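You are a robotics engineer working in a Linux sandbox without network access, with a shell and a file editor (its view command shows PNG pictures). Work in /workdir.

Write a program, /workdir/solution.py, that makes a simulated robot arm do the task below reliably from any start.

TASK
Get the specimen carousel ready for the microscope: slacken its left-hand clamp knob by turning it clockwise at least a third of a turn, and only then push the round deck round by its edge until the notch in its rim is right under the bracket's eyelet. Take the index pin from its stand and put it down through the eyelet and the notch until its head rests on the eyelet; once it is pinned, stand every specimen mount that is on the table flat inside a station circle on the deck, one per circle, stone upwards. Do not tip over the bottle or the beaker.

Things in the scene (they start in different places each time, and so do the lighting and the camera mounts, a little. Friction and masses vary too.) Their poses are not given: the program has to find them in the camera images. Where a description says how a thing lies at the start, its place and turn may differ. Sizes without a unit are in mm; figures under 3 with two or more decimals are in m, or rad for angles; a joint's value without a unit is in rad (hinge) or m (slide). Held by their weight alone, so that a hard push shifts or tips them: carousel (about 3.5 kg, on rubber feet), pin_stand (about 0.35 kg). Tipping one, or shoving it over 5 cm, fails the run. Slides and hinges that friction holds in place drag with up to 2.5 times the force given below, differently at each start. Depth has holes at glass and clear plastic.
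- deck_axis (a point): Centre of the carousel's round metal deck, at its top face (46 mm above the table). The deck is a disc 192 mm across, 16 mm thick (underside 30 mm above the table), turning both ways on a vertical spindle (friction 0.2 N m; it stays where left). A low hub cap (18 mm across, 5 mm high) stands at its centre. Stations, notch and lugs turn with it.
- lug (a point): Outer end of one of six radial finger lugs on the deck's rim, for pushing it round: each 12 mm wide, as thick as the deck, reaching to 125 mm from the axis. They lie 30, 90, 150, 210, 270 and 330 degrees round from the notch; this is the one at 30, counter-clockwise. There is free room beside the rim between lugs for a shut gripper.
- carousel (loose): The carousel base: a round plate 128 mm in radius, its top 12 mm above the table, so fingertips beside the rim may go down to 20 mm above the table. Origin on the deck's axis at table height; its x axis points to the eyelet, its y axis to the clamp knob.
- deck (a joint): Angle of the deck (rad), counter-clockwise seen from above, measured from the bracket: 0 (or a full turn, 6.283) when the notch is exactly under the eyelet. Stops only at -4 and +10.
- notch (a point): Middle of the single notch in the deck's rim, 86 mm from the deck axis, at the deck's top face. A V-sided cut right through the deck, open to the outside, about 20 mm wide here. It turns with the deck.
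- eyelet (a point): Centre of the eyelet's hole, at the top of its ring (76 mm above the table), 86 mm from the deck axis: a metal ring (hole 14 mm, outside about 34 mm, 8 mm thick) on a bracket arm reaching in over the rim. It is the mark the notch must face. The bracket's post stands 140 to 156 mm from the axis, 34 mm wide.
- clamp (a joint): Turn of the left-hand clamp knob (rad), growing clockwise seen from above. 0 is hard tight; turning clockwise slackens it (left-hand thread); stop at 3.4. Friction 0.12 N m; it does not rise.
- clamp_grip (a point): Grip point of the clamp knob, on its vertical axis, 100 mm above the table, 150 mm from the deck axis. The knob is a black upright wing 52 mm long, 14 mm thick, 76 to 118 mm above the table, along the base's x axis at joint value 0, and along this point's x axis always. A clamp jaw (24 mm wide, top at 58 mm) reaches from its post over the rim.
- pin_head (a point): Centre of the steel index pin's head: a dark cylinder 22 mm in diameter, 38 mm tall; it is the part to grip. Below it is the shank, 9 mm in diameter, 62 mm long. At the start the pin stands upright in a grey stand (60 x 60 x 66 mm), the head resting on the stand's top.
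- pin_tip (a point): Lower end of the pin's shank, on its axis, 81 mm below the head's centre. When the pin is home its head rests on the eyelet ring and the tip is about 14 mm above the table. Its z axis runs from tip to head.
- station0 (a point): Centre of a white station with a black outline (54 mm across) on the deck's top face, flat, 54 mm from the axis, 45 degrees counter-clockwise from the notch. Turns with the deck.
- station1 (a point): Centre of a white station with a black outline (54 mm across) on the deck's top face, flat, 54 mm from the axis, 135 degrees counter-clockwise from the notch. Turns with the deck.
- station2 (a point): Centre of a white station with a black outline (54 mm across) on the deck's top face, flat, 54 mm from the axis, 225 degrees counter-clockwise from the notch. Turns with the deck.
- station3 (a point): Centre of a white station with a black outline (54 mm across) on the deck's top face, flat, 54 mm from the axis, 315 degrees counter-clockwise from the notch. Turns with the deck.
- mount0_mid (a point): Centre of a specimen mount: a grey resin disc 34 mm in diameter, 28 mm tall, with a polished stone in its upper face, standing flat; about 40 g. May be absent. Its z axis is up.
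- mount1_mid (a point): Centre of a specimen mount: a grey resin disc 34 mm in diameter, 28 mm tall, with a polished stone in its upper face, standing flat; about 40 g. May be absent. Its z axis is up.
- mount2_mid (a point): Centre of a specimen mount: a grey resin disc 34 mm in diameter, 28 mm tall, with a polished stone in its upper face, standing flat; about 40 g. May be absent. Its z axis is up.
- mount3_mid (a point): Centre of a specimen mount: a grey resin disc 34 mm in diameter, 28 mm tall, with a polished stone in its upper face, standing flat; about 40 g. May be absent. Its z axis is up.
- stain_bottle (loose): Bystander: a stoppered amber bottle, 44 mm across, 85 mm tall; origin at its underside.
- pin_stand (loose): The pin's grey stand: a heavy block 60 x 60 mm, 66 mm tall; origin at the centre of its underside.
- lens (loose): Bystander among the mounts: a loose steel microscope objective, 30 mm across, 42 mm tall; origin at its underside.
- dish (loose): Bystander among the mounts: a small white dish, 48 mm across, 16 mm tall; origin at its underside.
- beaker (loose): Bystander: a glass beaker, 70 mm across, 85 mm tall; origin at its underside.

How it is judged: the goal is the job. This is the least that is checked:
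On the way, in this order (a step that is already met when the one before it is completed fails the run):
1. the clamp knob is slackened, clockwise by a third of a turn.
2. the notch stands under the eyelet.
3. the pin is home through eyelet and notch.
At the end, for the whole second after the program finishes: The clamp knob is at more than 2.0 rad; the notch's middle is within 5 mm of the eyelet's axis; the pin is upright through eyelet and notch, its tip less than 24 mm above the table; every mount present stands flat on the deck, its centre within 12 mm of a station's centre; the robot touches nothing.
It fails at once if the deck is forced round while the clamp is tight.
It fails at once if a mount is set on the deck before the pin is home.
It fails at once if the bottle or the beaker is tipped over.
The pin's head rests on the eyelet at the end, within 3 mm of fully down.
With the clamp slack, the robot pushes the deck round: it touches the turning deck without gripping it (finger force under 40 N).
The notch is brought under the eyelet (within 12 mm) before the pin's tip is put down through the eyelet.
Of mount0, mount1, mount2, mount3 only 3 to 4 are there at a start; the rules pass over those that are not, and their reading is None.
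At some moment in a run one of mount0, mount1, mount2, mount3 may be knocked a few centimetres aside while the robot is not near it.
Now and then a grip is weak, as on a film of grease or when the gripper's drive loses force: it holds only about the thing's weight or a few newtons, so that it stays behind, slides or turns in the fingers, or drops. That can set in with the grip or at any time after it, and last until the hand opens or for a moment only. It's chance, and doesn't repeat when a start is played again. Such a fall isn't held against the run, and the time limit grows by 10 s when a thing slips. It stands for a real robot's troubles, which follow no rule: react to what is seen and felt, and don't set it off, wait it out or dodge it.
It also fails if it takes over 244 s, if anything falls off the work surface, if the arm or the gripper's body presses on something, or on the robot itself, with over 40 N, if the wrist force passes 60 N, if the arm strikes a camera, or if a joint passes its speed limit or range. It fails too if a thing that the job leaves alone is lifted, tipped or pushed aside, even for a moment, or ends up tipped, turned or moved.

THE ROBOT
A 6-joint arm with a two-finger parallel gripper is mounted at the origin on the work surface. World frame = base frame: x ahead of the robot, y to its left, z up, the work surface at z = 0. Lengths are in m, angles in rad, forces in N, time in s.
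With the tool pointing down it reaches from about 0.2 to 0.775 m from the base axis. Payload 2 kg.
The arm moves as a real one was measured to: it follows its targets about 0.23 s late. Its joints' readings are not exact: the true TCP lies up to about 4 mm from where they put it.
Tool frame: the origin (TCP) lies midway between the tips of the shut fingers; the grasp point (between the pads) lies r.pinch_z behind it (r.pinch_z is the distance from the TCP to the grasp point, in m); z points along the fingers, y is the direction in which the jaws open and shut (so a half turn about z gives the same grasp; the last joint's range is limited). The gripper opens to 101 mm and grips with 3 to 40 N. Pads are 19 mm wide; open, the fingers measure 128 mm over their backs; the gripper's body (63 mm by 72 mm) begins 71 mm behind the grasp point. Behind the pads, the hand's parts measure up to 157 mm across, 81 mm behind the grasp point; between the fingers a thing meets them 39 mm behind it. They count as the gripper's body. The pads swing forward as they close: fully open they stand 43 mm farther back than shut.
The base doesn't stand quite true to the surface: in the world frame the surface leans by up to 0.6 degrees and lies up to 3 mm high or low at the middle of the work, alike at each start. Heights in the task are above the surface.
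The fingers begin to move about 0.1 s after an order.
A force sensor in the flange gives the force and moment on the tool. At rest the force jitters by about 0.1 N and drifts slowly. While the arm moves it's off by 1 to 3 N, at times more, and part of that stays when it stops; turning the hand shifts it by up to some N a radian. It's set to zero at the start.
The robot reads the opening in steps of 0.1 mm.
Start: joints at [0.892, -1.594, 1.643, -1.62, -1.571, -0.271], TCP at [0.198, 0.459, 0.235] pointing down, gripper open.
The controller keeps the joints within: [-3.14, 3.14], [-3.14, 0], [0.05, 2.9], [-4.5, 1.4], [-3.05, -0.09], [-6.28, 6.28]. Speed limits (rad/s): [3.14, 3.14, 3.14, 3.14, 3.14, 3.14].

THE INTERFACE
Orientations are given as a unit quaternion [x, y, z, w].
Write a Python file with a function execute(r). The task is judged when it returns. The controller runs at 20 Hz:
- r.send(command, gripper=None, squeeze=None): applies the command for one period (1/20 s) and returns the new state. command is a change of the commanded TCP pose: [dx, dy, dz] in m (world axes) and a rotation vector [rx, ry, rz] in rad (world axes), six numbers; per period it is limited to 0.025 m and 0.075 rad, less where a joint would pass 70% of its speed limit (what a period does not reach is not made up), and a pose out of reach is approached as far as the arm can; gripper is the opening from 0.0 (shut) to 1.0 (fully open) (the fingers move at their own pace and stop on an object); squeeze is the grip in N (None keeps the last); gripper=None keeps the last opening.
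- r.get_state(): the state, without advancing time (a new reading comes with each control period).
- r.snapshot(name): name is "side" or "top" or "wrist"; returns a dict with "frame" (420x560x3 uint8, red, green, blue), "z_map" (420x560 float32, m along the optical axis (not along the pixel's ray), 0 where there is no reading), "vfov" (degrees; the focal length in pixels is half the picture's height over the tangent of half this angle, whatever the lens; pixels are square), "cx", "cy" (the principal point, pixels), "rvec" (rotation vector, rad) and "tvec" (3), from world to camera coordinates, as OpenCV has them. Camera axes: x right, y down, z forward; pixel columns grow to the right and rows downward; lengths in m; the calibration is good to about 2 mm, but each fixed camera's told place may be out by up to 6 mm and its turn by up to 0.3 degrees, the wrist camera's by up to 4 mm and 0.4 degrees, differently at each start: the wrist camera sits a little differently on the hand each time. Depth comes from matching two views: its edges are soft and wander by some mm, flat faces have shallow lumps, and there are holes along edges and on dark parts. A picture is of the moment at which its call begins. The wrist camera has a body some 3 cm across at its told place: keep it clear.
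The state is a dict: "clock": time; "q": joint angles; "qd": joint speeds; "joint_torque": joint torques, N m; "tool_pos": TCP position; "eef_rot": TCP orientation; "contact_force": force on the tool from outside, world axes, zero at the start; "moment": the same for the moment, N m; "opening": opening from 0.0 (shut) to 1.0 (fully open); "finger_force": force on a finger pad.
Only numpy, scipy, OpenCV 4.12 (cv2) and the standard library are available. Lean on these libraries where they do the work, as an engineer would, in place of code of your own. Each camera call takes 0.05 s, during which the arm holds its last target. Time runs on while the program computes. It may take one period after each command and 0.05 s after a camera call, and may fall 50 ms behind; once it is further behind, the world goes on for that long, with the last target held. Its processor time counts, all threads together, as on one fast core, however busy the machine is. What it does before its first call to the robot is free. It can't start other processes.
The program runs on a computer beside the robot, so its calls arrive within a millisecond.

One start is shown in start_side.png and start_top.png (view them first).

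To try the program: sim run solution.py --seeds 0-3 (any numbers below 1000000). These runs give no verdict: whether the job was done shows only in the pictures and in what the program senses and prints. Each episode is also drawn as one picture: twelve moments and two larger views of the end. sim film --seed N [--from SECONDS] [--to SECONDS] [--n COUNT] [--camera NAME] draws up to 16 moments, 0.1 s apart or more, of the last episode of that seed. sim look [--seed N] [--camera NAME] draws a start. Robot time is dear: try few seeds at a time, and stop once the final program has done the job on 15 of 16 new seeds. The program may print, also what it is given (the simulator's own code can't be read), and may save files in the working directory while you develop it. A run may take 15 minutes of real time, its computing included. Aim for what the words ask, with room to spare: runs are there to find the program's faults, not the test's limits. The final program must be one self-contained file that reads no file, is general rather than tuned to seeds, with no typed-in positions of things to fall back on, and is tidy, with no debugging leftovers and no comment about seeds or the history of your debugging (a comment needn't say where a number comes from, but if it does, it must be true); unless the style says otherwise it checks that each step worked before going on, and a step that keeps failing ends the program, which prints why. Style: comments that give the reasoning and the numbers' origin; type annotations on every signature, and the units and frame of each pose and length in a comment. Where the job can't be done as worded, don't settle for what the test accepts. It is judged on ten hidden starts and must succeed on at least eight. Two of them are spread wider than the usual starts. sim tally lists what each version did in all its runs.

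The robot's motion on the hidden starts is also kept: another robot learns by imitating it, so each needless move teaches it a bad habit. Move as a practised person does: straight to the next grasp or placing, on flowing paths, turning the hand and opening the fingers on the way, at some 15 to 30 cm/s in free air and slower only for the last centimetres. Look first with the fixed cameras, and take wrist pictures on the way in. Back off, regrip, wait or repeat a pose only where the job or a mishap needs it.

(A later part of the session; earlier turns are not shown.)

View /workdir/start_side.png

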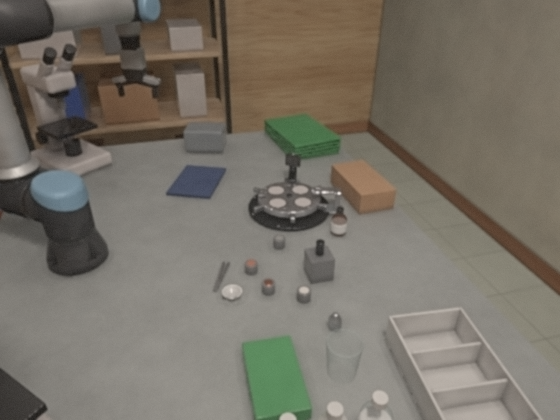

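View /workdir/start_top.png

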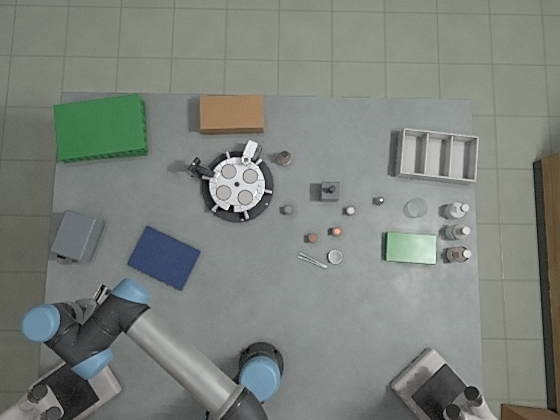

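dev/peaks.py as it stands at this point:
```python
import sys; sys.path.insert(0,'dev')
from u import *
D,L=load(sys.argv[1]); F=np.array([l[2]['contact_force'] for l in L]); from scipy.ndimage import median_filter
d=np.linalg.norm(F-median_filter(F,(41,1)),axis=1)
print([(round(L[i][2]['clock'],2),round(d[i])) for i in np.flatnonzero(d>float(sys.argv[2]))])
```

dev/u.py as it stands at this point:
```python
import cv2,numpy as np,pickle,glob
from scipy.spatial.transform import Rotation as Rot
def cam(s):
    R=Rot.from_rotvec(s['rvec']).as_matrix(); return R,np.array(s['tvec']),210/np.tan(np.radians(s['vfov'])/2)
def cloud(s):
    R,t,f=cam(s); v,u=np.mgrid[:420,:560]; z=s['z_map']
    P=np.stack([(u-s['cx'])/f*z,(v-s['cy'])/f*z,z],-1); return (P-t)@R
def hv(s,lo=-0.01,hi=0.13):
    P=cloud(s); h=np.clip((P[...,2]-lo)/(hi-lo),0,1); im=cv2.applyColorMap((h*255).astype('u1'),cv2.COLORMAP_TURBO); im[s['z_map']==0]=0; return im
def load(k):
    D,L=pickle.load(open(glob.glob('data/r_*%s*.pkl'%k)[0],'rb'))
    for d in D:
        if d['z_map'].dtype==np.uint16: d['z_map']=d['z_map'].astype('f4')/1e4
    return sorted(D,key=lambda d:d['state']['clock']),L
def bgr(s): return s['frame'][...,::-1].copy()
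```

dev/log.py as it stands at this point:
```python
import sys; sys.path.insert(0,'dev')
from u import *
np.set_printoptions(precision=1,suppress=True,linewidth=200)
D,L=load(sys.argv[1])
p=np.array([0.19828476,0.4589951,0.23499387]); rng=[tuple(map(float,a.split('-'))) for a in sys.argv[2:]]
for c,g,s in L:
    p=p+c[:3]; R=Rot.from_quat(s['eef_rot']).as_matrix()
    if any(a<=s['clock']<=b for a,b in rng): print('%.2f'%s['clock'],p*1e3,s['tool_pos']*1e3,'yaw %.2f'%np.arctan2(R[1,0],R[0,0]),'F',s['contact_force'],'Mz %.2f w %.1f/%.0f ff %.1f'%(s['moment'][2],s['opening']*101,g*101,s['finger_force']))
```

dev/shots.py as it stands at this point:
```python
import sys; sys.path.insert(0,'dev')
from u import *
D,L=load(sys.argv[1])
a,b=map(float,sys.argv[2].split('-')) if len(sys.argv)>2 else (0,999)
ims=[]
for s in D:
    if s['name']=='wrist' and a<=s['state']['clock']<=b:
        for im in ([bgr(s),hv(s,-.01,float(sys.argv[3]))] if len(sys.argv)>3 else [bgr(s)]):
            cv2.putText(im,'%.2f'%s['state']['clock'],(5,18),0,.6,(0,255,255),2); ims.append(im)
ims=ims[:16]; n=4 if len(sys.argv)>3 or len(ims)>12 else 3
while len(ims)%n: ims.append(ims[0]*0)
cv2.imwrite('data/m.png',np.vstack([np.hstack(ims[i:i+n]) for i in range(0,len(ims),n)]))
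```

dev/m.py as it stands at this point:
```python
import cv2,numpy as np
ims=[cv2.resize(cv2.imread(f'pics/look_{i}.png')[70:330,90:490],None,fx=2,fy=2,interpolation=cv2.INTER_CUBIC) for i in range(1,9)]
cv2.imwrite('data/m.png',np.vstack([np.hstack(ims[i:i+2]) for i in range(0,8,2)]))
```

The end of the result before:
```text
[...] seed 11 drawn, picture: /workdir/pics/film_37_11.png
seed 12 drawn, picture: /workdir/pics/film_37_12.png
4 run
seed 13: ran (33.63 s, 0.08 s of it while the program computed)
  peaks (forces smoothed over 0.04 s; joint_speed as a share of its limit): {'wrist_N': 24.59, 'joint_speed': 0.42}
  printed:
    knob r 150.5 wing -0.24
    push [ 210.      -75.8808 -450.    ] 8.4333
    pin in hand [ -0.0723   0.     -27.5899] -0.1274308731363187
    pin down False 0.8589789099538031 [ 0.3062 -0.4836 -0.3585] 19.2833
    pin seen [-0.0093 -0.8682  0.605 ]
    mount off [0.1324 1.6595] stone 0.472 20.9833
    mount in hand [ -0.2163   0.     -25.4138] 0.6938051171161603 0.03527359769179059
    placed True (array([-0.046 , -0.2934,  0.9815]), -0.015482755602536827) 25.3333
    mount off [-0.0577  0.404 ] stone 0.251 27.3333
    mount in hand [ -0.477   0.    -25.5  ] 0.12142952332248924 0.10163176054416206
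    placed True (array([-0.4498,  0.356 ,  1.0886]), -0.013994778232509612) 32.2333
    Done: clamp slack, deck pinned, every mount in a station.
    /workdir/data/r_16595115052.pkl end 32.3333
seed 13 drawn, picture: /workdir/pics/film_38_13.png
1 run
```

```bash
cd /workdir; python3 dev/peaks.py 16526837093 9; python3 dev/peaks.py 16526926230 9; cat > dev/prof.py <<'E'
import sys; sys.path.insert(0,'dev')
from u import *
D,L=load(sys.argv[1]); t=np.array([l[2]['clock'] for l in L]); P=np.array([l[2]['tool_pos'] for l in L]); Y=np.unwrap([np.arctan2(*Rot.from_quat(l[2]['eef_rot']).as_matrix()[1::-1,0]) for l in L]); w=np.array([l[2]['opening'] for l in L])
v=np.r_[0,np.linalg.norm(np.diff(P,axis=0),axis=1)/np.diff(t)]; om=np.r_[0,abs(np.diff(Y))/np.diff(t)]
rows=[]
for a in(0,27):
    im=np.full((450,1900,3),255,'u1')
    for k in range(28): im[:,k*70]=220; cv2.putText(im,str(a+k),(k*70,445),0,.4,(0,0,0))
    for k in range(5): im[420-k*100]=220
    for y,c in((v*1000,(0,0,255)),(P[:,2]*1000,(255,0,0)),(om*100,(0,160,0)),(w*101,(0,0,0))): cv2.polylines(im,[np.c_[(t-a)*70,420-y].astype('i4')],False,c,1,cv2.LINE_AA)
    rows.append(im)
im=np.full((400,1900,3),255,'u1'); cv2.polylines(im,[np.c_[900-P[:,1]*1800,390-P[:,2]*1600].astype('i4')],False,(0,0,0),1,cv2.LINE_AA); rows.append(im)
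cv2.imwrite('data/m.png',np.vstack(rows))
E
python3 dev/prof.py 16526798390
```

View /workdir/data/m.png

```text
[]
[]
```

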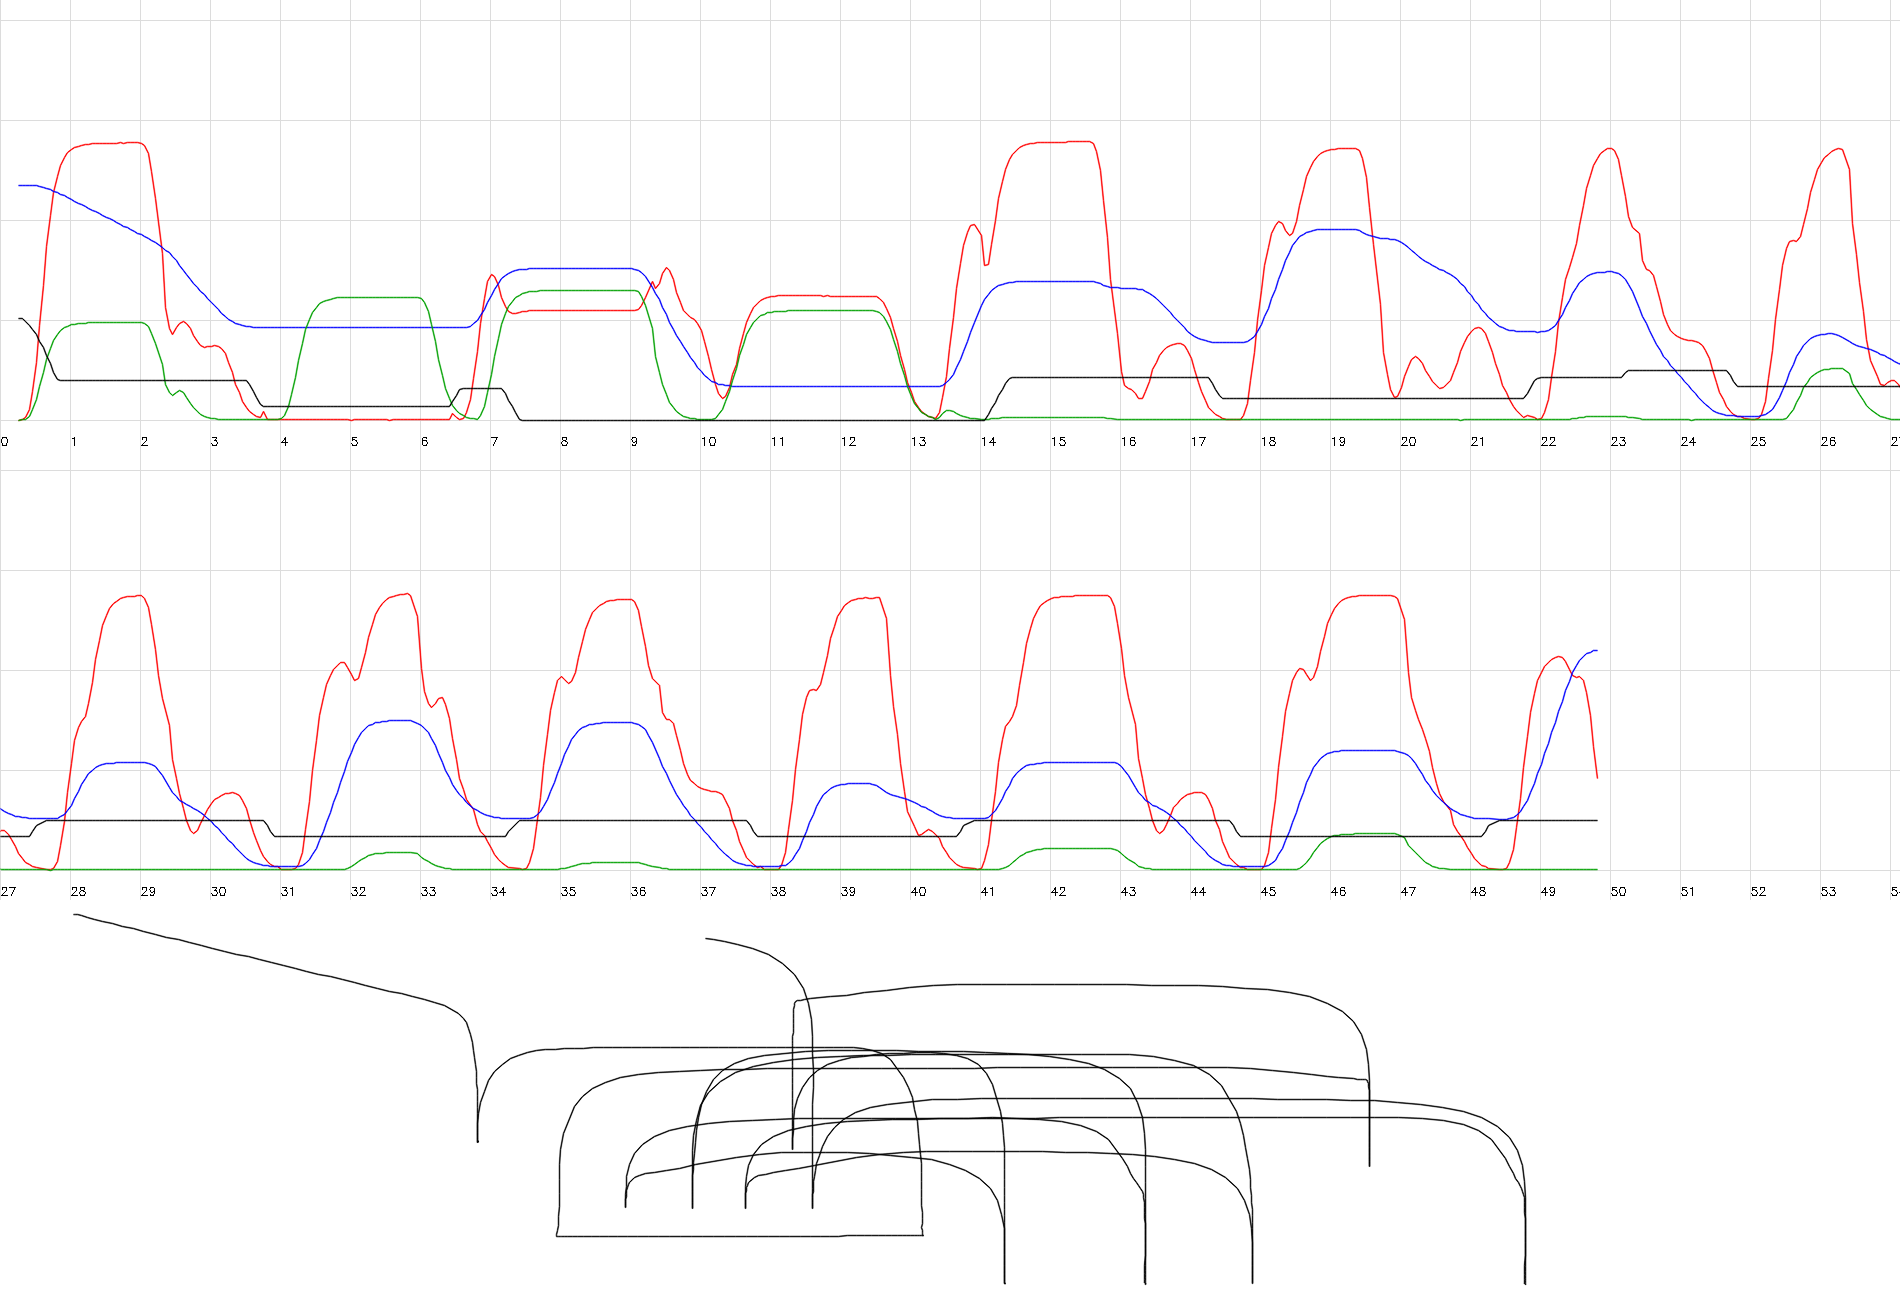

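```bash
cd /workdir; python3 dev/log.py 16526837093 3.6-7.2 | awk 'NR%4==0' | cut -c1-140; python3 dev/log.py 16526926230 3.2-6.8 | awk 'NR%6==0' | cut -c1-140; rm data/r_152* data/r_157* data/r_158* data/r_159*; python3 dev/t6.py;  python3 dev/shots.py 16526837093 0-20
```

View /workdir/data/m.png

```text
3.76 [597.5 122.2  92. ] [597.5 122.2 100.4] yaw -1.12 F [-0.7  2.8  0.2] Mz 0.01 w 39.9/40 ff 0.0
3.96 [597.5 122.2  92. ] [597.4 122.2  93.8] yaw -1.12 F [-0.4  3.   0.2] Mz 0.02 w 39.9/0 ff 0.0
4.16 [597.5 122.2  92. ] [597.5 122.2  92.3] yaw -1.12 F [-0.7  2.2  0.1] Mz 0.01 w 22.2/0 ff 0.0
4.36 [597.5 122.2  92. ] [597.3 122.1  92.4] yaw -1.12 F [-5.5  1.2  6.8] Mz 0.05 w 13.0/0 ff 31.1
4.56 [597.5 122.2  92. ] [597.3 122.1  92.4] yaw -1.12 F [-6.2  1.1  7.2] Mz 0.18 w 13.0/0 ff 31.2
4.76 [597.5 122.2  92. ] [597.2 122.1  92.3] yaw -1.19 F [-7.8  1.2  7.9] Mz 0.33 w 13.0/0 ff 31.5
4.96 [597.4 122.2  92. ] [596.9 122.   92.3] yaw -1.38 F [-10.5  -1.4  10.5] Mz 0.33 w 13.2/0 ff 31.8
5.16 [597.1 122.1  92. ] [596.5 121.9  92.3] yaw -1.61 F [-15.1  -0.1  13.3] Mz 0.35 w 13.2/0 ff 32.2
5.36 [596.7 122.1  92. ] [595.9 122.   92.3] yaw -1.85 F [-17.6   0.3  14.7] Mz 0.35 w 13.2/0 ff 32.6
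5.56 [596.3 122.   92. ] [595.4 122.2  92.3] yaw -2.10 F [-18.7   2.1  16.3] Mz 0.35 w 13.2/0 ff 32.7
5.76 [595.8 122.   92. ] [595.1 122.4  92.3] yaw -2.34 F [-15.8   1.1  13.5] Mz 0.33 w 13.2/0 ff 32.4
5.96 [595.4 122.1  92. ] [594.7 122.8  92.3] yaw -2.59 F [-14.9   5.4  13.4] Mz 0.32 w 13.2/0 ff 32.5
6.16 [595.1 122.2  92. ] [594.4 123.3  92.3] yaw -2.83 F [-12.9   7.9  13.3] Mz 0.31 w 13.2/0 ff 32.4
6.36 [594.8 122.4  92. ] [594.2 123.8  92.3] yaw -3.08 F [-11.6  10.4  11.6] Mz 0.32 w 13.2/0 ff 32.2
6.56 [594.7 122.5  92. ] [594.4 124.1  92.3] yaw 2.96 F [-5.8 12.3  8.3] Mz 0.30 w 13.2/0 ff 31.6
6.76 [594.6 122.7  92. ] [594.5 124.5  92.4] yaw 2.79 F [-2.9 14.1  6.4] Mz 0.29 w 13.0/0 ff 31.3
6.96 [594.6 122.7  92. ] [594.5 124.6  92.4] yaw 2.73 F [-1.5 13.1  5.8] Mz 0.28 w 13.0/0 ff 31.2
7.16 [594.6 122.7  92. ] [594.5 124.6  92.4] yaw 2.72 F [-2.3 13.3  6. ] Mz 0.27 w 13.0/0 ff 31.2
3.47 [528.6 294.5  91.7] [528.6 294.5  93. ] yaw 0.02 F [-2.1 -2.  -0.8] Mz 0.05 w 39.9/0 ff 0.0
3.77 [528.6 294.5  91.7] [528.7 293.6  92.2] yaw 0.02 F [ -6.2 -10.3   9.3] Mz 0.01 w 13.2/0 ff 30.7
4.07 [528.6 294.5  91.7] [528.7 293.7  92.2] yaw 0.01 F [-6.3 -9.7  9.5] Mz 0.31 w 13.2/0 ff 30.9
4.37 [528.6 294.5  91.7] [528.7 293.6  92.2] yaw -0.19 F [-7.  -9.7  9.8] Mz 0.34 w 13.2/0 ff 30.9
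4.67 [528.6 294.5  91.7] [528.7 293.5  92.2] yaw -0.53 F [ -8.3 -11.3   9.9] Mz 0.36 w 13.2/0 ff 30.9
4.97 [528.5 294.4  91.7] [528.7 293.4  92.2] yaw -0.90 F [ -8.9 -12.3  10.6] Mz 0.37 w 13.2/0 ff 30.9
5.27 [528.4 294.3  91.7] [528.6 293.3  92.2] yaw -1.27 F [ -9.6 -12.5   9.9] Mz 0.38 w 13.2/0 ff 30.8
5.57 [528.2 294.2  91.7] [528.4 293.2  92.2] yaw -1.64 F [-10.2 -10.6  11. ] Mz 0.37 w 13.2/0 ff 30.9
5.87 [528.1 294.1  91.7] [528.3 293.2  92.2] yaw -2.01 F [-9.6 -8.2 10. ] Mz 0.36 w 13.2/0 ff 30.9
6.17 [528.  294.1  91.7] [528.1 293.3  92.2] yaw -2.33 F [-9.2 -7.5  9.5] Mz 0.32 w 13.2/0 ff 31.0
6.47 [528.  294.1  91.7] [528.1 293.8  91.9] yaw -2.42 F [-3.3  2.2 -0.3] Mz 0.04 w 18.3/31 ff 0.0
6.77 [528.  294.  117.2] [527.9 294.   95.4] yaw -2.43 F [-3.5  1.6 -1.1] Mz 0.03 w 31.2/31 ff 0.0
data/r_16080828197.pkl [-1.15 -0.05 -2.49] | 171.93 w -0.76 | 171.65 w 0.77
data/r_16332914399.pkl [-0.32 -1.24  1.44] | 316.70 w -0.56 | 316.98 w 0.61
data/r_16332964481.pkl [0.21 1.39 0.29] | 311.54 w -0.37 | 311.83 w 0.80
data/r_16333016046.pkl [-0.26  1.11  0.1 ] | 123.52 w -0.75 | 123.52 w 1.16
data/r_16435483052.pkl [-0.26  1.11  0.1 ] | 123.52 w -0.75 | 123.52 w 1.15
data/r_16435518113.pkl [-0.32 -1.24  1.44] | 316.70 w -0.56 | 316.98 w 0.61
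data/r_16435802432.pkl [0.21 1.39 0.29] | 311.54 w -0.37 | 311.83 w 0.78
data/r_16526798390.pkl [-2.09  0.04  1.64] | 114.64 w -0.76 | 114.92 w 1.15
data/r_16526837093.pkl [ 3.32 -1.3  -1.71] | 42.69 w -0.85 | 42.97 w 0.98
data/r_16526874465.pkl [ 1.85  2.65 -1.47] | 175.08 w -0.74 | 174.80 w 0.41
data/r_16526926230.pkl [-1.05 -1.71  1.45] | 246.75 w -0.51 | 247.61 w 0.80
data/r_16595115052.pkl [-0.62 -2.02  1.14] | 40.11 w -0.82 | 40.68 w -0.06
tau 2.1794858350672275
[ 0.85 -0.21 -0.49] 0.6576579501169696
```

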